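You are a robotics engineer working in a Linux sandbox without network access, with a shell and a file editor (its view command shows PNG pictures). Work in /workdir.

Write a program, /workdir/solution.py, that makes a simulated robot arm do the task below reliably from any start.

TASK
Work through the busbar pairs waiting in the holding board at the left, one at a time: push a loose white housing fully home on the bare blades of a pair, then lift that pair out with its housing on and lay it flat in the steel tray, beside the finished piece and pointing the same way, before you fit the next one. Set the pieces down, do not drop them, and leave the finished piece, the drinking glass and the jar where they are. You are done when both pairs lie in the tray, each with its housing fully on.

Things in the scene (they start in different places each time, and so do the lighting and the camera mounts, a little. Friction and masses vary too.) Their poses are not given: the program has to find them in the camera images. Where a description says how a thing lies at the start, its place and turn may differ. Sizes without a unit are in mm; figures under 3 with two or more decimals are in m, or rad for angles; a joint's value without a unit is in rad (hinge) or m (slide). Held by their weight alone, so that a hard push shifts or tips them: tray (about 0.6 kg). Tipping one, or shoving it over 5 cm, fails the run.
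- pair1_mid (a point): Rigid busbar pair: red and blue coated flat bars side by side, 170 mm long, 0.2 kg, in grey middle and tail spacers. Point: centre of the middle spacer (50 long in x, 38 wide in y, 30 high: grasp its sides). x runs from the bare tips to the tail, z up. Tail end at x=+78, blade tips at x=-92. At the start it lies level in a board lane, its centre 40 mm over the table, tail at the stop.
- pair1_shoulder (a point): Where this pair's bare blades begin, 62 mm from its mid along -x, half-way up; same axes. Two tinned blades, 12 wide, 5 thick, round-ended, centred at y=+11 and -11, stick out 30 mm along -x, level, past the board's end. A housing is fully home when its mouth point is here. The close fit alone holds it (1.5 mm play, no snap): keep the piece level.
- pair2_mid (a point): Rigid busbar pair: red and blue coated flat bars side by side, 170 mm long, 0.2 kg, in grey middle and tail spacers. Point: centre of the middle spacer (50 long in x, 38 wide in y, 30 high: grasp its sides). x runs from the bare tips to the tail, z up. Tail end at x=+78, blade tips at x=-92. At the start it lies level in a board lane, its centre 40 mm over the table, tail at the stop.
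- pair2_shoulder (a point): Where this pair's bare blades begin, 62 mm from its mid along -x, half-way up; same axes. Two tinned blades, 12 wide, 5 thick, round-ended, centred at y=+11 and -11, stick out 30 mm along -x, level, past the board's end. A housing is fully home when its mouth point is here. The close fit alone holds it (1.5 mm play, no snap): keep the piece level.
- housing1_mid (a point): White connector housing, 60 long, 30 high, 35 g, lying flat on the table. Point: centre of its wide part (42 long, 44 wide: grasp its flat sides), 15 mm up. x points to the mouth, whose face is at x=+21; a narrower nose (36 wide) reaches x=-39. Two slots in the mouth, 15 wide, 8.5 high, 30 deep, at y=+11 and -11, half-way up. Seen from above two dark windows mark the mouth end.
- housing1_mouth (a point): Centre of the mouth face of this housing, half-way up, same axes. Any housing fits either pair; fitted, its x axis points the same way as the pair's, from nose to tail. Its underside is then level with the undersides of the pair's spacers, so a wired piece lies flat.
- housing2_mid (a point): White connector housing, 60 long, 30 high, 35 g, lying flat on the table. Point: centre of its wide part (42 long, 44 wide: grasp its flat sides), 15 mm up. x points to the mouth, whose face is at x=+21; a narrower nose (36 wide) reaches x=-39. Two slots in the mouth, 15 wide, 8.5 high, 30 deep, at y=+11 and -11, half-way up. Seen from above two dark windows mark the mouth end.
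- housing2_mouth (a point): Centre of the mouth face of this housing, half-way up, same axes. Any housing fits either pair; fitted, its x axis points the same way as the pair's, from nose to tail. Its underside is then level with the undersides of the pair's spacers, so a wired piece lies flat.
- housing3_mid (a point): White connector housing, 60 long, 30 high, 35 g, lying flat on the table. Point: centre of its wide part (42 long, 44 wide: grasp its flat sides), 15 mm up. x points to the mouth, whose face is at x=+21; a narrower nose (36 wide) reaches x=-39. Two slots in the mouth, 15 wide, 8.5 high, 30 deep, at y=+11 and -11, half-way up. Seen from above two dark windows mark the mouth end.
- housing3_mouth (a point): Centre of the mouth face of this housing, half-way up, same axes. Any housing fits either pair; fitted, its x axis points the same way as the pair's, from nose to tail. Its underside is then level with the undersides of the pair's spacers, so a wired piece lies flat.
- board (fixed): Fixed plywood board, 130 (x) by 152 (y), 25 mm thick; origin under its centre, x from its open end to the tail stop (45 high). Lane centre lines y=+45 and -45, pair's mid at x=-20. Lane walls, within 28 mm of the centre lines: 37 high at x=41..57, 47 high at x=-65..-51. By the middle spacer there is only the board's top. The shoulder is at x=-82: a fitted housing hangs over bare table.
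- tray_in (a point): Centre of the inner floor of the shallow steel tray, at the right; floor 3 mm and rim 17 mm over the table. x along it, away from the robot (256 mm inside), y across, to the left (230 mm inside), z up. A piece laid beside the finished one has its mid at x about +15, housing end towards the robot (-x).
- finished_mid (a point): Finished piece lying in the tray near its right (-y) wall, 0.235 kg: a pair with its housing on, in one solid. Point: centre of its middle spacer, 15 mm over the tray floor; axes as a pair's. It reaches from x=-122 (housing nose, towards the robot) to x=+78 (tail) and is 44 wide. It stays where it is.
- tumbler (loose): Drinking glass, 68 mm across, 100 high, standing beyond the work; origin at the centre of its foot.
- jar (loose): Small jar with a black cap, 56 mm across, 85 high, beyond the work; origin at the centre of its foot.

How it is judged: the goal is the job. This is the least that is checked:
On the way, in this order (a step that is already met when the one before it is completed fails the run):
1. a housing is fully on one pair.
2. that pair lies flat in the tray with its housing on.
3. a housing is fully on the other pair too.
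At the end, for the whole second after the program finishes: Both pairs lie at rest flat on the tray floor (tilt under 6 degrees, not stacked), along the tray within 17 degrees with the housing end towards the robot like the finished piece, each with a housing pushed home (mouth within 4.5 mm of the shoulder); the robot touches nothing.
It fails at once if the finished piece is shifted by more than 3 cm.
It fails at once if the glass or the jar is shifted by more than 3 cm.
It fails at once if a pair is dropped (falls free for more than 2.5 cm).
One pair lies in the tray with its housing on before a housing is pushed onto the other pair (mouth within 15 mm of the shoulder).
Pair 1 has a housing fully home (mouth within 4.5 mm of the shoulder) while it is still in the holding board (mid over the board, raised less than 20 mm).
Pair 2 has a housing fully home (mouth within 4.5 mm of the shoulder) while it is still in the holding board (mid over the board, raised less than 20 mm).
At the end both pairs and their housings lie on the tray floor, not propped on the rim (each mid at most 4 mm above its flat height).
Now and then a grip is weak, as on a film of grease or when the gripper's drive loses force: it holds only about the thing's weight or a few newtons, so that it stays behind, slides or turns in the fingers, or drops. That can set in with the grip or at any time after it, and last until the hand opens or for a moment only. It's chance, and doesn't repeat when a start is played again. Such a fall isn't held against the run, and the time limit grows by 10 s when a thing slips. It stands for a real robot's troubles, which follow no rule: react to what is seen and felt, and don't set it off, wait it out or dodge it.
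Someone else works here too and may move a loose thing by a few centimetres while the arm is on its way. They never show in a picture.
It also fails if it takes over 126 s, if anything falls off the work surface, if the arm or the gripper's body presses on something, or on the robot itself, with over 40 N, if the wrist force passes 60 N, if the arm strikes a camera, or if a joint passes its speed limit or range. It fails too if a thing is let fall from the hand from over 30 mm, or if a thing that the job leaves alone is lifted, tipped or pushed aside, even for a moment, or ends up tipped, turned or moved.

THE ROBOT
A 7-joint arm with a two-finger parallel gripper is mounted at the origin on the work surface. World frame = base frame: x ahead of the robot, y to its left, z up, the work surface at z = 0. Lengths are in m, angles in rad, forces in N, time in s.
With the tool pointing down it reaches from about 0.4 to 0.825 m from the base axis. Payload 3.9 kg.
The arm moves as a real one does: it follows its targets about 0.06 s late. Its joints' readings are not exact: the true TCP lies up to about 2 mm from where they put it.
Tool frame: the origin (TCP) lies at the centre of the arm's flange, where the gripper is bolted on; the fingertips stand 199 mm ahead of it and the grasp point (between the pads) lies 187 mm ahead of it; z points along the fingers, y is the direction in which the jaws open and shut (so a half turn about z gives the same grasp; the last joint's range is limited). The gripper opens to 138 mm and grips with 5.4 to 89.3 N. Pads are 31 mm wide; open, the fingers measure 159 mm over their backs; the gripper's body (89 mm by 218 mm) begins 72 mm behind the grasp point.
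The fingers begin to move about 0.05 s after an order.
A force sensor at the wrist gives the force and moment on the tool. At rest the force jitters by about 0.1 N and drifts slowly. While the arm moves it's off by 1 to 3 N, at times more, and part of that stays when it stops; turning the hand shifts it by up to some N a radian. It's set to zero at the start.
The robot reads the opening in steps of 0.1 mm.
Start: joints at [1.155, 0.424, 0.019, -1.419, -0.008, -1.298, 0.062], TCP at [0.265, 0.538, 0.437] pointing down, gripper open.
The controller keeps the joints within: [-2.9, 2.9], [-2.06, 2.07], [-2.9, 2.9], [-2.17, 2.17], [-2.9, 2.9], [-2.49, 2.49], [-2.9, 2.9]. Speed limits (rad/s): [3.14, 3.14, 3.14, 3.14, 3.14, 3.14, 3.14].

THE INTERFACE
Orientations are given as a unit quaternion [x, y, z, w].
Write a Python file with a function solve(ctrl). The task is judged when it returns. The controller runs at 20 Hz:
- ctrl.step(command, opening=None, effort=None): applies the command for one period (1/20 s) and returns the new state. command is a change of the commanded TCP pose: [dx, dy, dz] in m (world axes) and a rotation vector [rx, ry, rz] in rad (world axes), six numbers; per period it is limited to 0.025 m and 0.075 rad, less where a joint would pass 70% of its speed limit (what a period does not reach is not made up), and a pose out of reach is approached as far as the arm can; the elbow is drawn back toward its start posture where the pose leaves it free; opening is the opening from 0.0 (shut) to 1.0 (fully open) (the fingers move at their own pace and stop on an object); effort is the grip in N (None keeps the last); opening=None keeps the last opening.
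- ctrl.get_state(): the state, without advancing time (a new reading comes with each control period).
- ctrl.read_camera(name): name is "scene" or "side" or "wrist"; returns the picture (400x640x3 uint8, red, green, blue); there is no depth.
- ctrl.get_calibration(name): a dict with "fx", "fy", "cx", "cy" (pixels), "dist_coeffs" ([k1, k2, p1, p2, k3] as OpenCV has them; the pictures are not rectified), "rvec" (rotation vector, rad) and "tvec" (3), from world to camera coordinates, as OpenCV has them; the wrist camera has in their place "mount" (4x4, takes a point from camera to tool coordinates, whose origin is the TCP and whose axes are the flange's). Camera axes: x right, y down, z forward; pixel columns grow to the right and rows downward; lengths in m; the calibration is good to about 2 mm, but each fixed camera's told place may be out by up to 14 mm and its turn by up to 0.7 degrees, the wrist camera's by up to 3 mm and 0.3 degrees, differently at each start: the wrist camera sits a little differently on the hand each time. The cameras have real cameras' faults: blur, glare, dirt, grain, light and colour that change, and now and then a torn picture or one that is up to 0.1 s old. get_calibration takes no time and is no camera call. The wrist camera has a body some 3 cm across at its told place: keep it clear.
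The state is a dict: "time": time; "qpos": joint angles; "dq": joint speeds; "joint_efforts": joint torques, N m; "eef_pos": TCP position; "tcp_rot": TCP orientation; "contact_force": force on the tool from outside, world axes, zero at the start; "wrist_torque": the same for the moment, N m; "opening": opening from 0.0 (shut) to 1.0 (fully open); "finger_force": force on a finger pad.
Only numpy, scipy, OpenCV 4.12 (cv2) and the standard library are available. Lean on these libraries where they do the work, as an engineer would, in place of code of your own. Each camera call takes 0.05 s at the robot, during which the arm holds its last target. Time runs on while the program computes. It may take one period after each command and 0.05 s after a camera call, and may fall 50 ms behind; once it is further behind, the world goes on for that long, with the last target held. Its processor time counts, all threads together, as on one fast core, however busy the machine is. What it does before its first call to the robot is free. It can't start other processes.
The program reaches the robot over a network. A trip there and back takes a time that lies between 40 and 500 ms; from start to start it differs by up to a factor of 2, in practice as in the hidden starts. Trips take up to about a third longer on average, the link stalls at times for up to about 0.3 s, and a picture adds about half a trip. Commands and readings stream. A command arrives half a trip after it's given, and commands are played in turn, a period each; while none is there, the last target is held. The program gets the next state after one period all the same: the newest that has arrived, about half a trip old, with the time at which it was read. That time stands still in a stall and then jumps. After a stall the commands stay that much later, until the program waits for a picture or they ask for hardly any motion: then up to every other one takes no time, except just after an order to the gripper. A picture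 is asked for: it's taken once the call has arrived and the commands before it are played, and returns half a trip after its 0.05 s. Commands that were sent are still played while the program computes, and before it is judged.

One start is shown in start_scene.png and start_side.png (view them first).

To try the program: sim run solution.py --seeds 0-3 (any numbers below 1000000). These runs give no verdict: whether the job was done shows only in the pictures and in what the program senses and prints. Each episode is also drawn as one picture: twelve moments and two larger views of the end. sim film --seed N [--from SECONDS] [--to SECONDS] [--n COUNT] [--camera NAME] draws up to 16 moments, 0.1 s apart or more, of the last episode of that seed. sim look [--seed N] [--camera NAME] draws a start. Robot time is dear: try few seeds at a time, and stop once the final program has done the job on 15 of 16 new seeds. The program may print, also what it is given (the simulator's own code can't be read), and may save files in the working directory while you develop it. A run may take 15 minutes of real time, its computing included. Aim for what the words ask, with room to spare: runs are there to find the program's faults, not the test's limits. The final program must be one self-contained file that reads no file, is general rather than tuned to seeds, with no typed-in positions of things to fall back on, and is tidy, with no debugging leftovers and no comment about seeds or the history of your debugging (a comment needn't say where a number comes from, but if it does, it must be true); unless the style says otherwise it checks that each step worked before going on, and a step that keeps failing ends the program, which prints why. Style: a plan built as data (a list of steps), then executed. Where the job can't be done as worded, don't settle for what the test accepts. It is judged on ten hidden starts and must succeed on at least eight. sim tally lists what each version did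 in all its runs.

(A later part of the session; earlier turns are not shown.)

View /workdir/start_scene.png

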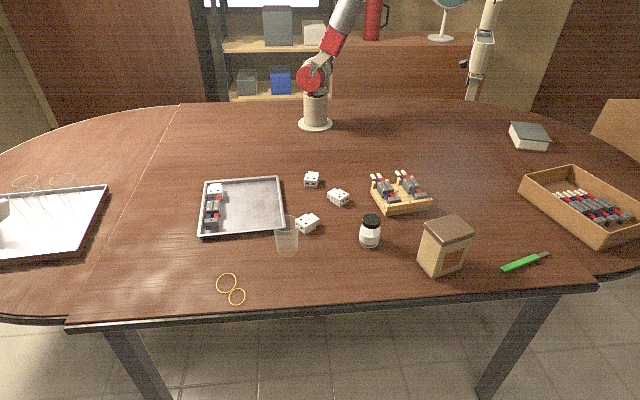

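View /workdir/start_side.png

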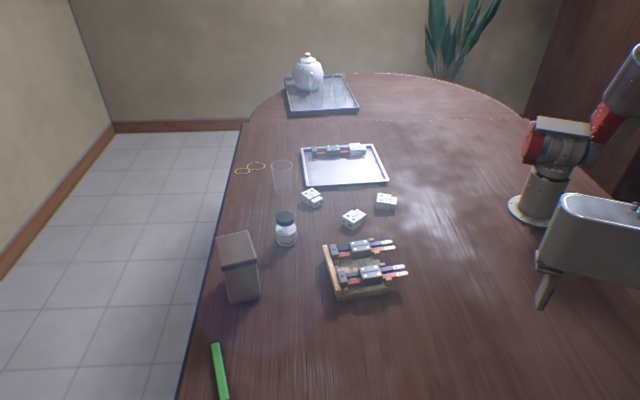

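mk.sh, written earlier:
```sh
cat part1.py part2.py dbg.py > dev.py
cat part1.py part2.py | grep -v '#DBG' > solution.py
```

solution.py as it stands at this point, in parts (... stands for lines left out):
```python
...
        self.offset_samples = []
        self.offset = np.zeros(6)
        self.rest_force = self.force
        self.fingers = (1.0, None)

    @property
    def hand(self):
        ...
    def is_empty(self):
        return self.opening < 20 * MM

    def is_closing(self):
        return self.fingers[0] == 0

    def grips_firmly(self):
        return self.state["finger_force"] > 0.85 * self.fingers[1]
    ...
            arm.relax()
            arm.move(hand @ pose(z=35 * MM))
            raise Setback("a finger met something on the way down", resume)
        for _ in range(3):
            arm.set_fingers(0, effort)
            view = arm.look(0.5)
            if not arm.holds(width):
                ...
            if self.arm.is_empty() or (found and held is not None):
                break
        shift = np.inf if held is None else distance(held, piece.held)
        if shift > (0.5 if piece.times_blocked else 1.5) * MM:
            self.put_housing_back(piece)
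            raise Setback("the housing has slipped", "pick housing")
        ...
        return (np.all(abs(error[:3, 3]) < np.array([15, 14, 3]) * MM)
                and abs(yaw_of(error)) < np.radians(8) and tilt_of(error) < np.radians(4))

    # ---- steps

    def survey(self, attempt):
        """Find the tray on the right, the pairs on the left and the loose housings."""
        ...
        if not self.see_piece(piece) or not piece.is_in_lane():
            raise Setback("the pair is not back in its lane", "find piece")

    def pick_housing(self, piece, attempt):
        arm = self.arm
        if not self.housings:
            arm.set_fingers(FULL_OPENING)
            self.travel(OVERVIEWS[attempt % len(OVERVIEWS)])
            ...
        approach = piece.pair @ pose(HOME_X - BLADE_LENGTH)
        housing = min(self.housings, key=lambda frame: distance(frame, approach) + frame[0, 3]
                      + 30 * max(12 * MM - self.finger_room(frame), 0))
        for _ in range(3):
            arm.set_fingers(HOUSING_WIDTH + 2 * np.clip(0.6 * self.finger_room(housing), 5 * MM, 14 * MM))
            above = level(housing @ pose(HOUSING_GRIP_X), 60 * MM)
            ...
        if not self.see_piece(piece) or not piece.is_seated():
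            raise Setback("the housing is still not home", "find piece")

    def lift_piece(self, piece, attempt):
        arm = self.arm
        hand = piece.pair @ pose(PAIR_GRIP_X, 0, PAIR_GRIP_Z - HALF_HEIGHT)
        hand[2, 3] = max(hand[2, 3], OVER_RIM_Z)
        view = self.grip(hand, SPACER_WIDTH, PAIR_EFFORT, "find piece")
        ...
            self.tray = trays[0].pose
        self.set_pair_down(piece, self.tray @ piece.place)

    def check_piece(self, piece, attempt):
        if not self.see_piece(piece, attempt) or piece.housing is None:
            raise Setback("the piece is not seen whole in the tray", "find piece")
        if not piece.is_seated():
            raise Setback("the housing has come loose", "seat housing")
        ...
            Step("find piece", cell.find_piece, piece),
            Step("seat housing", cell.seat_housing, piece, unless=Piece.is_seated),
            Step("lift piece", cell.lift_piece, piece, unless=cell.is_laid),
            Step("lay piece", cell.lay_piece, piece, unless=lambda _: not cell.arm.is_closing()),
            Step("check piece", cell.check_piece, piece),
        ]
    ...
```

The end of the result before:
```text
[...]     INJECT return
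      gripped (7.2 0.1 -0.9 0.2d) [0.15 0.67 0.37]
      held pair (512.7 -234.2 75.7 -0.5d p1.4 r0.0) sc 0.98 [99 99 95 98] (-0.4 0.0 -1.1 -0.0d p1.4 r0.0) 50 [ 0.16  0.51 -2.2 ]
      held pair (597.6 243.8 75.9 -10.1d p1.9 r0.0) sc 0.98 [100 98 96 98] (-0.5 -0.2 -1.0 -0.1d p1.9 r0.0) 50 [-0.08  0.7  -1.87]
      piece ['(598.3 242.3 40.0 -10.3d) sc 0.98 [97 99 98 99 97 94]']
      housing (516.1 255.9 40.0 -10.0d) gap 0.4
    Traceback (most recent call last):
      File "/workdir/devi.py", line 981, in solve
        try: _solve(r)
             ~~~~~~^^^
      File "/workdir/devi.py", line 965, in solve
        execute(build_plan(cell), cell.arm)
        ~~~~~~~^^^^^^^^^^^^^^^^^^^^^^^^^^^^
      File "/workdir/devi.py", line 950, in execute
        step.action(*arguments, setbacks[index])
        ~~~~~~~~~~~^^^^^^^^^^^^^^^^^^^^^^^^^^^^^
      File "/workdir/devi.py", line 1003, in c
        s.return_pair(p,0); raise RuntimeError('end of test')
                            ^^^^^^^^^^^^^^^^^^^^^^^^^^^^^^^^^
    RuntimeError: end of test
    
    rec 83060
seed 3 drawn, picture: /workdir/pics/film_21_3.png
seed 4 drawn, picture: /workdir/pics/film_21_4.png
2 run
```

```bash
cd /workdir; python3 - <<'E'
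s=open('part2.py').read()
def rep(a,b):
    global s
    assert a in s,a
    s=s.replace(a,b)
rep('''        print("  in tray", fp(relative(self.tray, piece.pair)))  #DBG
''','''        x, y, _, yaw, _, _ = coordinates(relative(self.tray, piece.pair))
        print(f"         in the tray at ({x / MM:.0f}, {y / MM:.0f}) mm, turned {np.degrees(yaw):.1f} degrees, "
              f"housing {piece.gap / MM:.1f} mm from the shoulder")
''')
rep('''    def lift_piece(self, piece, attempt):
''','''    def lift_piece(self, piece, attempt):
        """Grip the middle spacer and raise the piece; put it down again if it is slipping."""
''')
rep('''    def pick_housing(self, piece, attempt):
''','''    def pick_housing(self, piece, attempt):
        """Choose a loose housing, look again from just above it, and grip it."""
''')
rep('''    def check_piece(self, piece, attempt):
''','''    def check_piece(self, piece, attempt):
        """Make sure that the piece lies flat in its place with its housing home."""
''')
rep('''    # ---- steps
''','''    # ---- steps; `attempt` counts the step's earlier setbacks
''')
rep('''        for _ in range(3):
            arm.set_fingers(0, effort)''','''        for _ in range(3):
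            arm.set_fingers(0, effort)''')
rep('''    def is_closing(self):
        return self.fingers[0] == 0
''','''    def is_open(self):
        return self.fingers[0] > 0
''')
rep("lambda _: not cell.arm.is_closing()","lambda _: cell.arm.is_open()")
rep("self.fingers = (1.0, None)\n","self.fingers = (1.0, None)      # opening and effort as ordered\n")
rep('''        if shift > (0.5 if''','''        # A small shift is made up for, unless the housing has already met the blades with it.
        if shift > (0.5 if''')
open('part2.py','w').write(s)
E
sh mk.sh; python3 -m pyflakes solution.py 2>&1 | head; awk 'length>118' solution.py; wc -l solution.py; sed -n 480,900p solution.py
```

```bash
cd /workdir; sim run solution.py --seeds 100-103 2>&1 | cut -c1-260
```

```text
957 solution.py


class Setback(Exception):
    """A step did not work; the plan goes on from the step named `resume`."""

    def __init__(self, reason, resume):
        super().__init__(reason)
        self.resume = resume


class Piece:
    """What is known of one pair and of the housing meant for it."""

    def __init__(self, name, place):
        self.name = name
        self.place = place          # its goal, in the tray's frame
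        self.lane = None            # the pair's pose in the board
        self.pair = None
        self.housing = None
        self.held = None            # pose, in the hand's frame, of the part being gripped
        self.sag = 0.0              # how far the held housing's mouth has sunk since the grip
        self.lost = False
        self.times_blocked = 0

    @property
    def gap(self):
        """From the housing's mouth to the shoulder."""
        return HOME_X - relative(self.pair, self.housing)[0, 3]

    def is_seated(self):
        return self.housing is not None and self.gap < GAP_LIMIT

    def is_in_lane(self):
        return distance(self.pair, self.lane) < 12 * MM and tilt_of(self.pair) < 0.05


def clearance(points, frame, footprint):
    """Least distance from the points to a footprint."""
    x, y, _ = transform(np.linalg.inv(frame), points).T / MM
    x0, x1, y0, y1 = footprint
    return np.hypot(np.clip(x, x0, x1) - x, np.clip(y, y0, y1) - y).min() * MM


class Cell:
    """The robot, what it knows of the scene, and the steps of the job."""

    def __init__(self, ctrl):
        self.arm = Arm(ctrl)
        self.pieces = [Piece(f"pair {number}", place) for number, place in enumerate(TRAY_PLACES, 1)]
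        self.tray = None
        self.housings = []
        self.height_calibrated = False

    # ---- handling

    def travel(self, goal, height=TRAVEL_Z, **options):
        """Go up to `height`, across, and down to the goal."""
        start = self.arm.target
        return self.arm.move(level(start, max(start[2, 3], height)),
                             level(goal, max(goal[2, 3], height)), goal, **options)

    def release(self, width):
        self.arm.set_fingers(width + 14 * MM)
        self.arm.hold(0.4)

    def grip(self, hand, width, effort, resume):
        """Go down to `hand` and close on a thing of this width; returns a picture of it."""
        arm = self.arm
        arm.move(hand @ pose(z=26 * MM))
        guard = arm.guard(10)
        # The halt just under the thing's top lets the late force readings catch up.
        if not (arm.move(hand @ pose(z=8 * MM), speed=0.06, stop=guard)
                and arm.settle(1.2 * MM, 1.2, guard) and arm.move(hand, speed=0.04, stop=guard)):
            arm.relax()
            arm.move(hand @ pose(z=35 * MM))
            raise Setback("a finger met something on the way down", resume)
        for _ in range(3):
            arm.set_fingers(0, effort)
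            view = arm.look(0.5)
            if not arm.holds(width):
                opening = arm.opening
                self.release(max(width, opening) + 4 * MM)
                raise Setback(f"the fingers closed to {opening / MM:.0f} mm", resume)
            if arm.grips_firmly():
                return view
            print("         the grip feels weak; letting go to grip again")
            self.release(width)
        raise Setback("the grip stays weak", resume)

    def set_down(self, hand, width):
        """Lower the held thing until the hand is at `hand` or it bears on something, and let go."""
        arm = self.arm
        if not arm.feed([(pose(z=14 * MM) @ hand, 0.05), (pose(z=-1 * MM) @ hand, 0.025)], arm.guard(10)):
            arm.relax()
        self.release(width)

    # ---- housings

    def loose_housings(self, view, centre, radius, count):
        """The housings in view that are on the table and not part of a piece."""
        def loose(frame):
            in_tray = clearance(frame[None, :3, 3], self.tray, TRAY_FOOTPRINT) == 0
            return not in_tray and all(distance(frame, piece.pair @ pose(HOME_X)) > 25 * MM
                                       for piece in self.pieces)
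        sightings = view.search(HOUSING, level(centre, HALF_HEIGHT), radius, count=count, least=0.75)
        return [sighting.pose for sighting in sightings if loose(sighting.pose)]

    def finger_room(self, housing):
        """Free space beside fingers that just touch this housing."""
        fingers = transform(housing, np.array(list(product(
            np.linspace(-PAD_HALF_WIDTH, PAD_HALF_WIDTH, 5) + HOUSING_GRIP_X,
            np.array([-1, 1]) * (HOUSING_WIDTH / 2 + FINGER_THICKNESS), [0]))))
        obstacles = [(other, HOUSING_FOOTPRINT) for other in self.housings
                     if distance(other, housing) > 25 * MM]
        obstacles += [(piece.lane, LANE_FOOTPRINT) for piece in self.pieces] + [(self.tray, TRAY_FOOTPRINT)]
        return min(clearance(fingers, *obstacle) for obstacle in obstacles)

    @staticmethod
    def see_housing(view, expected, radius):
        """The pose of a housing that points as expected and lies within `radius`, or None."""
        found = view.search(HOUSING_TOP, expected, radius, 0.1, count=3, least=0.8)
        return found[0].pose if found else None

    def see_held_housing(self, view, piece):
        """Where the housing is seen in the hand, or None; its height is taken from the grip."""
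        seen = self.see_housing(view, view.hand @ piece.held, 8 * MM)
        return None if seen is None else relative(view.hand, seen)

    def put_housing_back(self, piece):
        """Lay a housing that has shifted in the fingers on the table, to be gripped afresh."""
        arm = self.arm
        if arm.is_empty():
            self.housings = []
            return
        away = level(piece.pair @ pose(HOME_X - BLADE_LENGTH - RUN_UP - 10 * MM), arm.target[2, 3])
        arm.move(away, speed=0.1)
        self.set_down(level(away, HOUSING_GRIP_Z + MM), max(arm.opening, HOUSING_WIDTH))
        self.housings.append(level(away, HALF_HEIGHT))

    @staticmethod
    def hand_for(piece, gap):
        """The hand pose that holds the housing in line with the blades, `gap` short of home."""
        lift = piece.sag + HEIGHT_TRIALS[piece.times_blocked % len(HEIGHT_TRIALS)]
        return level(piece.pair @ pose(HOME_X - gap, 0, lift) @ np.linalg.inv(piece.held))

    def see_blades(self, piece):
        """Measure the pair with the housing in the hand, and check that the housing has not shifted."""
        for _ in range(2):
            view = self.arm.look()
            found = view.search(BARE_PAIR, level(piece.pair), 16 * MM, 0.08, count=1, least=0.75)
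            held = self.see_held_housing(view, piece) if self.arm.holds(HOUSING_WIDTH) else None
            if self.arm.is_empty() or (found and held is not None):
                break
        shift = np.inf if held is None else distance(held, piece.held)
        # A small shift is made up for, unless the housing has already met the blades with it.
        if shift > (0.5 if piece.times_blocked else 1.5) * MM:
            self.put_housing_back(piece)
            raise Setback("the housing has slipped", "pick housing")
        # Seen from the slanting camera, a housing that has sunk a little seems to have come forward.
        piece.sag = (held - piece.held)[0, 3] / self.slant(piece) if shift > 0.4 * MM else 0.0
        if not found or found[0].scores.get("blades", 0) < 0.6:
            raise Setback("the blades are not in sight", "line up")
        piece.pair = found[0].pose
        if not self.height_calibrated:
            self.calibrate_height(view, piece)

    def slant(self, piece):
        """Run over rise of the line of sight from the held housing's windows to the camera."""
        ray = self.arm.mount[:3, 3] - (piece.held @ pose(WINDOWS_X, 0, HALF_HEIGHT))[:3, 3]
        return ray[0] / ray[2]

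    def calibrate_height(self, view, piece):
        """The pair's apparent length tells by how much the camera's told height is out."""
        sighting = view.refine(BARE_PAIR, piece.pair, ("x", "y", "z", "yaw"), (0, 0))
        error = sighting.pose[2, 3] - piece.pair[2, 3]
        if sighting.score > 0.85 and abs(error) < 6 * MM:
            piece.held[0, 3] += error * self.slant(piece)
            self.arm.mount = pose(z=-error) @ self.arm.mount
            piece.pair = pose(z=-error) @ sighting.pose
            self.height_calibrated = True

    # ---- pairs

    def see_piece(self, piece, attempt=0):
        """Look at a piece from above and update its poses; False if it cannot be made out."""
        aside = 10 * MM * attempt * (-1) ** attempt      # another angle gets round glare
        self.arm.set_fingers(SPACER_WIDTH + 26 * MM + 2 * abs(aside))
        self.travel(level(piece.pair @ pose(-60 * MM, aside), piece.pair[2, 3] + 45 * MM), CARRY_Z)
        view = self.arm.look()
        flat = view.search(PAIR, level(piece.pair, self.resting_height(piece)), 30 * MM, 0.4, count=2, least=0.3)
        found = [view.refine_tilt(PAIR, sighting) for sighting in flat[:1]]
        if tilt_of(piece.pair) > 0.05:
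            found.append(view.refine(PAIR, piece.pair, ALL_COORDINATES))
        found = [sighting for sighting in found if sighting.score > 0.65]
        piece.lost = not found
        if piece.lost:
            return False
        piece.pair = found[0].pose if found[0].score > found[-1].score - 0.03 else found[-1].pose
        piece.housing = self.see_housing(view, piece.pair @ pose(HOME_X - 12 * MM), 18 * MM)
        return piece.housing is not None or view.rate(BARE_PAIR, piece.pair).scores.get("blades", 0) > 0.6

    def resting_height(self, piece):
        """The height of the pair's mid if it lies flat where it is."""
        middle = piece.pair[None, :3, 3]
        if any(clearance(middle, other.lane, LANE_FOOTPRINT) < 14 * MM for other in self.pieces):
            return BOARD_TOP + HALF_HEIGHT
        return HALF_HEIGHT + (TRAY_FLOOR if clearance(middle, self.tray, TRAY_FOOTPRINT) == 0 else 0)

    def search_dropped_pair(self, piece, attempt):
        self.arm.set_fingers(FULL_OPENING)
        self.travel(level(piece.pair @ pose(-0.05, 0.04 * attempt * (-1) ** attempt), 0.15))
        view = self.arm.look(0.4)
        others = [other.pair for other in self.pieces if other is not piece] + [self.tray @ FINISHED_PLACE]
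        found = [sighting for sighting in view.search(PAIR, level(piece.pair, 25 * MM), 0.17, 1.5,
                                                      count=10, least=0.3)
                 if all(distance(sighting.pose, other) > 30 * MM for other in others)]
        best = max((view.refine_tilt(PAIR, sighting) for sighting in found[:2]),
                   key=lambda sighting: sighting.score, default=None)
        if best is None or best.score < 0.65:
            raise Setback("the dropped pair is not in sight, or does not lie face up", "find piece")
        piece.pair = best.pose

    def pair_has_shifted(self, view, piece):
        """Measure the pair in the hand, and update `held` if it has slid or turned."""
        sighting = view.refine(PAIR, view.hand @ piece.held, ("x", "y", "z", "yaw", "pitch"), (3.0, 1.5, 0))
        held = relative(view.hand, sighting.pose)
        shift = relative(piece.held, held)
        if np.linalg.norm(shift[:3, 3]) < 5 * MM and tilt_of(shift) < 0.1:
            return False
        if sighting.score > 0.75:
            piece.held = held if tilt_of(held) > 0.1 else level(held)
        return True

    def carry_pair(self, piece, goal):
        """Bring the held pair over the goal; returns a picture from there."""
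        arm = self.arm
        start = arm.target
        above = level(goal @ np.linalg.inv(piece.held), start[2, 3])
        # The crossing is made on the robot's side of both ends, away from the glass and the jar.
        near = min(start[0, 3], above[0, 3]) - 30 * MM
        route = [pose(near - end[0, 3]) @ end for end in (start, above)] if distance(start, above) > 0.1 else []
        if arm.move(*route, above, speed=0.17, acceleration=0.35, stop=arm.is_empty):
            view = arm.look(0.5)
            if not arm.is_empty():
                self.pair_has_shifted(view, piece)
                return view
        piece.pair, piece.lost = level(arm.hand, HALF_HEIGHT), True
        raise Setback("the pair has fallen out of the fingers", "find piece")

    def set_pair_down(self, piece, goal):
        hand = goal @ np.linalg.inv(piece.held)
        self.arm.move(pose(z=self.arm.target[2, 3] - hand[2, 3] - 3 * MM) @ hand, acceleration=0.35)
        self.set_down(hand, SPACER_WIDTH)
        piece.pair = goal

    def is_laid(self, piece):
        error = relative(self.tray @ piece.place, piece.pair)
        return (np.all(abs(error[:3, 3]) < np.array([15, 14, 3]) * MM)
                and abs(yaw_of(error)) < np.radians(8) and tilt_of(error) < np.radians(4))

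    # ---- steps; `attempt` counts the step's earlier setbacks

    def survey(self, attempt):
        """Find the tray on the right, the pairs on the left and the loose housings."""
        self.travel(OVERVIEWS[attempt % len(OVERVIEWS)])
        view = self.arm.look()
        below = pose(view.eye[0] - 0.05, view.eye[1])
        trays = view.search(TRAY, below @ pose(0, -0.25, TRAY_FLOOR), 0.2, 0.6, count=2, least=0.6)
        if not trays:
            raise Setback("the tray is not in sight", "survey")
        self.tray = trays[0].pose
        pairs = view.search(PAIR, below @ pose(0, 0.22, BOARD_TOP + HALF_HEIGHT), 0.2, 0.9, count=6, least=0.5)
        lanes = [(right.pose, left.pose) for right, left in product(pairs, pairs)
                 if distance(right.pose @ pose(y=LANE_PITCH), left.pose) < 12 * MM]
        if not lanes:
            raise Setback("two pairs side by side are not in sight", "survey")
        for piece, lane in zip(self.pieces, lanes[0]):
            piece.pair = piece.lane = lane
        self.housings = self.loose_housings(view, below, 0.24, 10)

    def return_pair(self, piece, attempt):
        """Put a pair that has lost its housing back in its lane."""
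        self.lift_piece(piece, attempt)
        self.carry_pair(piece, piece.lane @ OFF_THE_STOP)
        self.set_pair_down(piece, piece.lane @ OFF_THE_STOP)
        if not self.see_piece(piece) or not piece.is_in_lane():
            raise Setback("the pair is not back in its lane", "find piece")

    def pick_housing(self, piece, attempt):
        """Choose a loose housing, look again from just above it, and grip it."""
        arm = self.arm
        if not self.housings:
            arm.set_fingers(FULL_OPENING)
            self.travel(OVERVIEWS[attempt % len(OVERVIEWS)])
            view = arm.look(0.4)
            self.housings = self.loose_housings(view, pose(view.eye[0] - 0.05, view.eye[1] + 0.05), 0.28, 12)
            if not self.housings:
                raise Setback("no loose housing is in sight", "pick housing")
        # Best is a housing near the blades, where it might be in the way, near the robot,
        # which is far from the glass and the jar, and with room for the fingers.
        approach = piece.pair @ pose(HOME_X - BLADE_LENGTH)
        housing = min(self.housings, key=lambda frame: distance(frame, approach) + frame[0, 3]
                      + 30 * max(12 * MM - self.finger_room(frame), 0))
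        for _ in range(3):
            arm.set_fingers(HOUSING_WIDTH + 2 * np.clip(0.6 * self.finger_room(housing), 5 * MM, 14 * MM))
            above = level(housing @ pose(HOUSING_GRIP_X), 60 * MM)
            self.travel(above, 60 * MM if distance(arm.target, above) < 50 * MM else TRAVEL_Z)
            seen = self.loose_housings(arm.look(0.5), housing, 70 * MM, 3)
            self.housings = seen + [old for old in self.housings if distance(old, housing) > 60 * MM
                                    and all(distance(old, new) > 40 * MM for new in seen)]
            if not seen:
                raise Setback("the housing is no longer there", "pick housing")
            expected, housing = housing, min(seen, key=lambda frame: distance(frame, housing))
            if distance(housing, expected) < 10 * MM and abs(yaw_of(relative(expected, housing))) < 0.12:
                break
        hand = level(housing @ pose(HOUSING_GRIP_X), HOUSING_GRIP_Z)
        view = self.grip(hand, HOUSING_WIDTH, HOUSING_EFFORT, "pick housing")
        piece.held = pose(-HOUSING_GRIP_X, 0, HALF_HEIGHT - view.hand[2, 3])
        held = self.see_held_housing(view, piece)
        if held is None or abs(held[0, 3] + HOUSING_GRIP_X) > 5 * MM or abs(yaw_of(held)) > 0.06:
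            self.release(HOUSING_WIDTH + 6 * MM)
            raise Setback("the housing is not square between the pads", "pick housing")
        # The pads centre the housing, so whatever it seems to be off by is the camera's error.
        arm.mount = pose(y=-held[1, 3]) @ arm.mount
        piece.held[0, 3] = held[0, 3]
        piece.sag, piece.times_blocked = 0.0, 0
        self.housings = [other for other in self.housings if distance(other, housing) > 25 * MM]

    def line_up(self, piece, attempt):
        """Bring the housing in front of the blades."""
        arm = self.arm
        start = self.hand_for(piece, BLADE_LENGTH + RUN_UP)
        if distance(arm.target, start) > 15 * MM or arm.target[2, 3] < start[2, 3] - 10 * MM:
            height = HOUSING_GRIP_Z + CARRY_Z
            self.travel(level(start, height), height, stop=arm.is_empty)
            self.see_blades(piece)
        for _ in range(3):
            arm.move(self.hand_for(piece, BLADE_LENGTH + RUN_UP), speed=0.1)
            self.see_blades(piece)
            error = relative(self.hand_for(piece, BLADE_LENGTH + RUN_UP), arm.target)
            if abs(error[1, 3]) < 1.2 * MM and abs(yaw_of(error)) < 0.012:
                return
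        raise Setback("the housing does not come into line", "line up")

    def push_on(self, piece, attempt):
        """Push the housing over the blades, slowly where they enter and where it comes home."""
        arm = self.arm
        free_force = arm.rest_force
        legs = [(self.hand_for(piece, gap * MM), speed)
                for gap, speed in [(33, 0.025), (23, 0.012), (5, 0.03), (-2, 0.012)]]
        if not arm.feed(legs, arm.guard(7)):
            arm.relax()
        pressed = np.linalg.norm(arm.force - free_force) > 5
        view = arm.look(0.1)
        found = view.search(PAIR, level(piece.pair), 10 * MM, 0.05, count=1)
        piece.pair = found[0].pose if found else piece.pair
        piece.housing = self.see_housing(view, view.hand @ piece.held @ pose(-10 * MM), 18 * MM)
        if piece.housing is not None and piece.gap < BLADE_LENGTH / 2:
            piece.lane = piece.pair
            self.release(HOUSING_WIDTH + 4 * MM)
            return
        arm.move(self.hand_for(piece, BLADE_LENGTH + RUN_UP), speed=0.06)
        piece.times_blocked += int(pressed)
        raise Setback("the housing did not go over the blades", "line up")

    def find_piece(self, piece, attempt):
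        """See how the pair and its housing lie, searching around if the pair was dropped."""
        if piece.lost:
            self.search_dropped_pair(piece, attempt)
        if not self.see_piece(piece, attempt):
            raise Setback("the piece cannot be made out", "find piece")
        if piece.housing is None or piece.gap > BLADE_LENGTH - 4 * MM:
            self.housings = []
            raise Setback("the housing is off the blades", "return pair")

    def seat_housing(self, piece, attempt):
        """Grip a housing that is part of the way on, and push it home."""
        arm = self.arm
        gap = piece.gap
        hand = piece.pair @ pose(HOME_X - gap + HOUSING_GRIP_X, 0, HOUSING_GRIP_Z - HALF_HEIGHT)
        arm.set_fingers(HOUSING_WIDTH + 16 * MM)
        self.grip(hand, HOUSING_WIDTH, HOUSING_EFFORT, "find piece")
        # Raised within its play, the housing does not drag on what it lies on.
        legs = [(hand @ pose(z=1.5 * MM), 0.005), (hand @ pose(gap + 4 * MM, 0, 1.5 * MM), 0.015)]
        if not arm.feed(legs, arm.guard(14)):
            arm.relax()
        self.release(HOUSING_WIDTH + 4 * MM)
        if not self.see_piece(piece) or not piece.is_seated():
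            raise Setback("the housing is still not home", "find piece")

    def lift_piece(self, piece, attempt):
        """Grip the middle spacer and raise the piece; put it down again if it is slipping."""
        arm = self.arm
        hand = piece.pair @ pose(PAIR_GRIP_X, 0, PAIR_GRIP_Z - HALF_HEIGHT)
        hand[2, 3] = max(hand[2, 3], OVER_RIM_Z)
        view = self.grip(hand, SPACER_WIDTH, PAIR_EFFORT, "find piece")
        piece.pair = view.refine(PAIR, piece.pair).pose
        piece.held = level(relative(view.hand, piece.pair))
        raised = max(CARRY_Z + HALF_HEIGHT - piece.held[2, 3], hand[2, 3] + 25 * MM)
        arm.move(level(view.hand, raised), speed=0.08, acceleration=0.25)
        view = arm.look(0.3)
        if arm.is_empty():
            raise Setback("the pair has stayed behind", "find piece")
        if self.pair_has_shifted(view, piece) or not arm.grips_firmly():
            self.set_pair_down(piece, piece.lane @ OFF_THE_STOP if piece.is_in_lane() else piece.pair)
            raise Setback("the pair is slipping in the fingers", "find piece")

    def lay_piece(self, piece, attempt):
        """Carry the piece over its place in the tray and set it down."""
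        view = self.carry_pair(piece, self.tray @ piece.place)
        trays = view.search(TRAY, self.tray, 45 * MM, 0.15, count=1, least=0.7)
        if trays:
            self.tray = trays[0].pose
        self.set_pair_down(piece, self.tray @ piece.place)

    def check_piece(self, piece, attempt):
        """Make sure that the piece lies flat in its place with its housing home."""
        if not self.see_piece(piece, attempt) or piece.housing is None:
            raise Setback("the piece is not seen whole in the tray", "find piece")
        x, y, _, yaw, _, _ = coordinates(relative(self.tray, piece.pair))
        print(f"         in the tray at ({x / MM:.0f}, {y / MM:.0f}) mm, turned {np.degrees(yaw):.1f} degrees, "
```

```text
seed 100: ran (80.82 s, 1.96 s of it while the program computed)
  peaks (forces smoothed over 0.04 s; joint_speed as a share of its limit): {'wrist_N': 6.37, 'joint_speed': 0.39}
  printed:
      0.0 s  survey
      4.8 s  pair 1: pick housing
     11.2 s  pair 1: line up
     16.3 s  pair 1: push on
     21.0 s  pair 1: find piece
     24.0 s  pair 1: lift piece
     29.9 s  pair 1: lay piece
     38.3 s  pair 1: check piece
             in the tray at (15, -16) mm, turned -0.1 degrees, housing 0.7 mm from the shoulder
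     41.3 s  pair 2: pick housing
     48.1 s  pair 2: line up
     54.5 s  pair 2: push on
     59.3 s  pair 2: find piece
     62.1 s  pair 2: lift piece
     68.0 s  pair 2: lay piece
     76.4 s  pair 2: check piece
             in the tray at (16, 56) mm, turned 0.0 degrees, housing 1.0 mm from the shoulder
     79.2 s  done: both pieces lie in the tray
seed 101: ran (74.22 s, 1.97 s of it while the program computed)
  peaks (forces smoothed over 0.04 s; joint_speed as a share of its limit): {'wrist_N': 6.91, 'joint_speed': 0.31}
  printed:
      0.0 s  survey
      4.8 s  pair 1: pick housing
     11.2 s  pair 1: line up
     15.9 s  pair 1: push on
     20.4 s  pair 1: find piece
     22.4 s  pair 1: lift piece
     27.7 s  pair 1: lay piece
     36.2 s  pair 1: check piece
             in the tray at (15, -16) mm, turned -0.0 degrees, housing 0.5 mm from the shoulder
     39.4 s  pair 2: pick housing
     45.3 s  pair 2: line up
     49.8 s  pair 2: push on
     54.5 s  pair 2: find piece
     56.9 s  pair 2: lift piece
     62.0 s  pair 2: lay piece
     70.2 s  pair 2: check piece
             in the tray at (15, 57) mm, turned -0.1 degrees, housing 1.0 mm from the shoulder
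     72.6 s  done: both pieces lie in the tray
seed 102: ran (81.29 s, 1.77 s of it while the program computed)
  peaks (forces smoothed over 0.04 s; joint_speed as a share of its limit): {'wrist_N': 24.9, 'joint_speed': 0.42}; upsets: ['housing1 was moved 26 mm at 6.1 s']
  printed:
      0.0 s  survey
      4.8 s  pair 1: pick housing
     12.7 s  pair 1: line up
     17.6 s  pair 1: push on
     22.3 s  pair 1: find piece
     25.4 s  pair 1: lift piece
             the grip feels weak; letting go to grip again
     32.4 s  pair 1: lay piece
     40.9 s  pair 1: check piece
             in the tray at (15, -16) mm, turned 0.0 degrees, housing 2.4 mm from the shoulder
     43.2 s  pair 2: pick housing
     49.5 s  pair 2: line up
     55.5 s  pair 2: push on
     60.1 s  pair 2: find piece
     63.2 s  pair 2: lift piece
     68.8 s  pair 2: lay piece
     77.2 s  pair 2: check piece
             in the tray at (18, 56) mm, turned -0.0 degrees, housing 0.8 mm from the shoulder
     79.7 s  done: both pieces lie in the tray
seed 103: ran (79.8 s, 1.81 s of it while the program computed)
  peaks (forces smoothed over 0.04 s; joint_speed as a share of its limit): {'wrist_N': 13.49, 'joint_speed': 0.43}; upsets: ['housing1 was moved 18 mm at 6.6 s']
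  printed:
      0.0 s  survey
      4.9 s  pair 1: pick housing
     11.7 s  pair 1: line up
     17.1 s  pair 1: push on
     21.8 s  pair 1: find piece
     24.0 s  pair 1: lift piece
             the grip feels weak; letting go to grip again
     31.3 s  pair 1: lay piece
     39.4 s  pair 1: check piece
             in the tray at (16, -16) mm, turned 0.1 degrees, housing 0.7 mm from the shoulder
     42.2 s  pair 2: pick housing
     48.7 s  pair 2: line up
     54.9 s  pair 2: push on
     59.6 s  pair 2: find piece
     62.0 s  pair 2: lift piece
     68.0 s  pair 2: lay piece
     75.8 s  pair 2: check piece
             in the tray at (15, 56) mm, turned 0.1 degrees, housing 1.1 mm from the shoulder
     78.2 s  done: both pieces lie in the tray
seed 100 drawn, picture: /workdir/pics/film_25_100.png
seed 101 drawn, picture: /workdir/pics/film_25_101.png
seed 102 drawn, picture: /workdir/pics/film_25_102.png
seed 103 drawn, picture: /workdir/pics/film_25_103.png
4 run
```

View /workdir/pics/film_25_102.png

```bash
cd /workdir; sim run solution.py --seeds 104-109 2>&1 | cut -c1-260 > r2.txt; grep -v -E '^ +[0-9.]+ s  (survey|pair)' r2.txt
```

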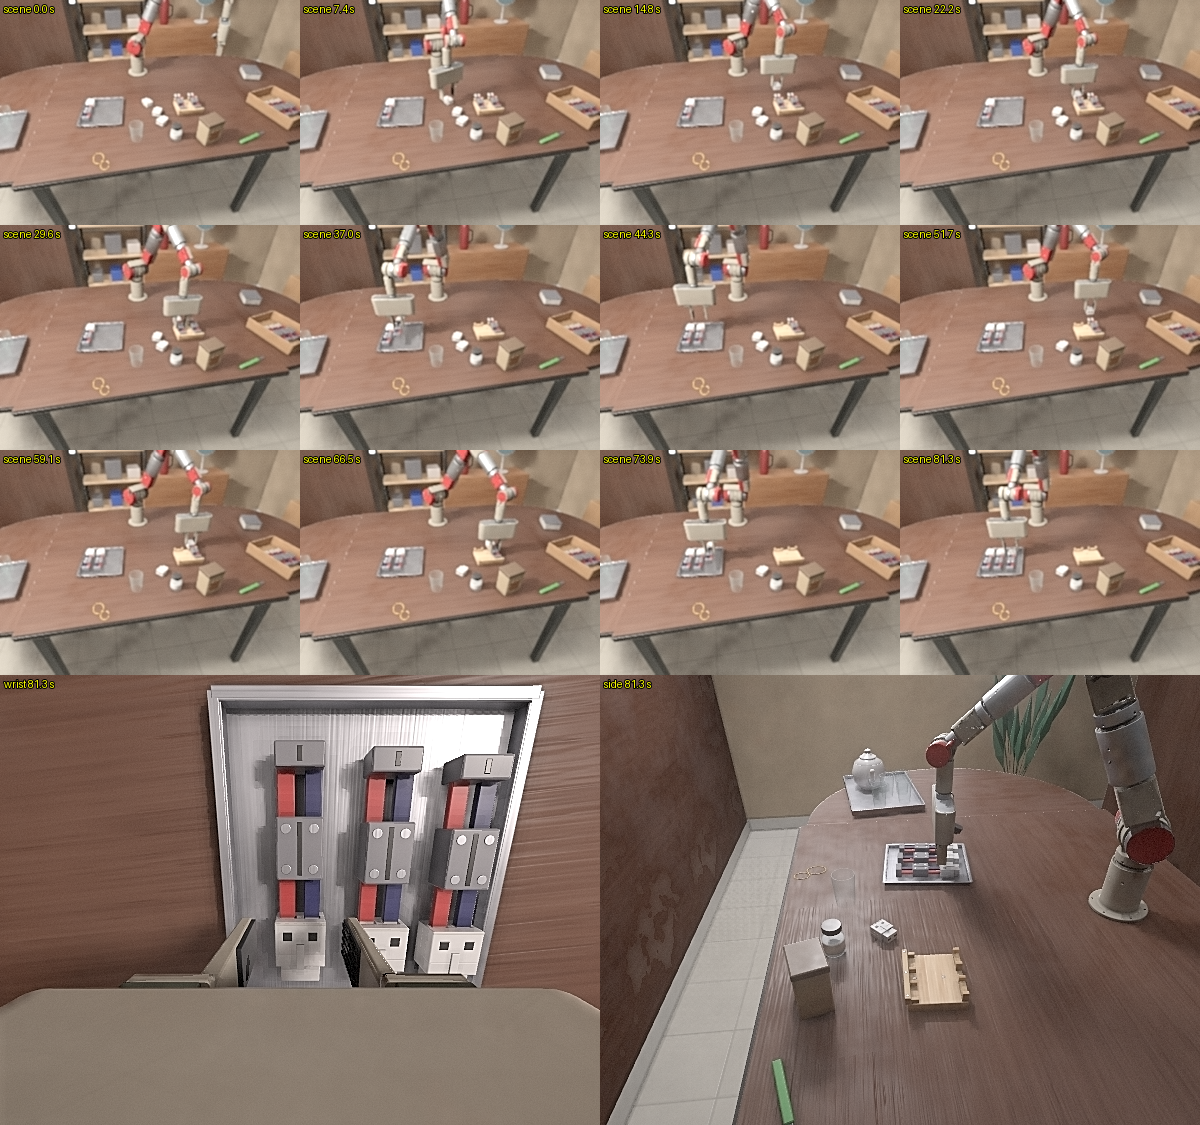

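```text
seed 104: ran (75.4 s, 1.97 s of it while the program computed)
  peaks (forces smoothed over 0.04 s; joint_speed as a share of its limit): {'wrist_N': 7.62, 'joint_speed': 0.38}
  printed:
             in the tray at (16, -16) mm, turned -0.1 degrees, housing 0.3 mm from the shoulder
             the grip feels weak; letting go to grip again
             in the tray at (15, 56) mm, turned -0.0 degrees, housing 1.2 mm from the shoulder
     73.8 s  done: both pieces lie in the tray
seed 105: ran (76.95 s, 1.95 s of it while the program computed)
  peaks (forces smoothed over 0.04 s; joint_speed as a share of its limit): {'wrist_N': 8.71, 'joint_speed': 0.42}; upsets: ['housing1 was moved 29 mm at 6.8 s']
  printed:
             in the tray at (15, -16) mm, turned 0.0 degrees, housing 0.2 mm from the shoulder
             in the tray at (15, 56) mm, turned 0.1 degrees, housing 0.4 mm from the shoulder
     75.3 s  done: both pieces lie in the tray
seed 106: ran (74.26 s, 1.91 s of it while the program computed)
  peaks (forces smoothed over 0.04 s; joint_speed as a share of its limit): {'wrist_N': 8.69, 'joint_speed': 0.35}
  printed:
             in the tray at (15, -16) mm, turned -0.1 degrees, housing -0.2 mm from the shoulder
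             in the tray at (15, 56) mm, turned 0.0 degrees, housing 0.1 mm from the shoulder
     72.6 s  done: both pieces lie in the tray
seed 107: ran (74.22 s, 1.96 s of it while the program computed)
  peaks (forces smoothed over 0.04 s; joint_speed as a share of its limit): {'wrist_N': 8.59, 'joint_speed': 0.42}
  printed:
             in the tray at (16, -14) mm, turned 0.1 degrees, housing 0.8 mm from the shoulder
             in the tray at (16, 56) mm, turned 0.0 degrees, housing 1.2 mm from the shoulder
     72.6 s  done: both pieces lie in the tray
seed 108: ran (77.76 s, 1.76 s of it while the program computed)
  peaks (forces smoothed over 0.04 s; joint_speed as a share of its limit): {'wrist_N': 12.51, 'joint_speed': 0.41}; upsets: ['housing1 was moved 27 mm at 5.9 s']
  printed:
             in the tray at (16, -16) mm, turned -0.3 degrees, housing 1.2 mm from the shoulder
             in the tray at (16, 56) mm, turned -0.3 degrees, housing 1.2 mm from the shoulder
     76.2 s  done: both pieces lie in the tray
seed 109: ran (77.36 s, 1.9 s of it while the program computed)
  peaks (forces smoothed over 0.04 s; joint_speed as a share of its limit): {'wrist_N': 11.89, 'joint_speed': 0.63}
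  printed:
             in the tray at (16, -16) mm, turned -0.1 degrees, housing 0.7 mm from the shoulder
             in the tray at (16, 56) mm, turned -0.1 degrees, housing 0.2 mm from the shoulder
     75.7 s  done: both pieces lie in the tray
seed 104 drawn, picture: /workdir/pics/film_31_104.png
seed 105 drawn, picture: /workdir/pics/film_31_105.png
seed 106 drawn, picture: /workdir/pics/film_31_106.png
seed 107 drawn, picture: /workdir/pics/film_31_107.png
seed 108 drawn, picture: /workdir/pics/film_31_108.png
seed 109 drawn, picture: /workdir/pics/film_31_109.png
6 run
```

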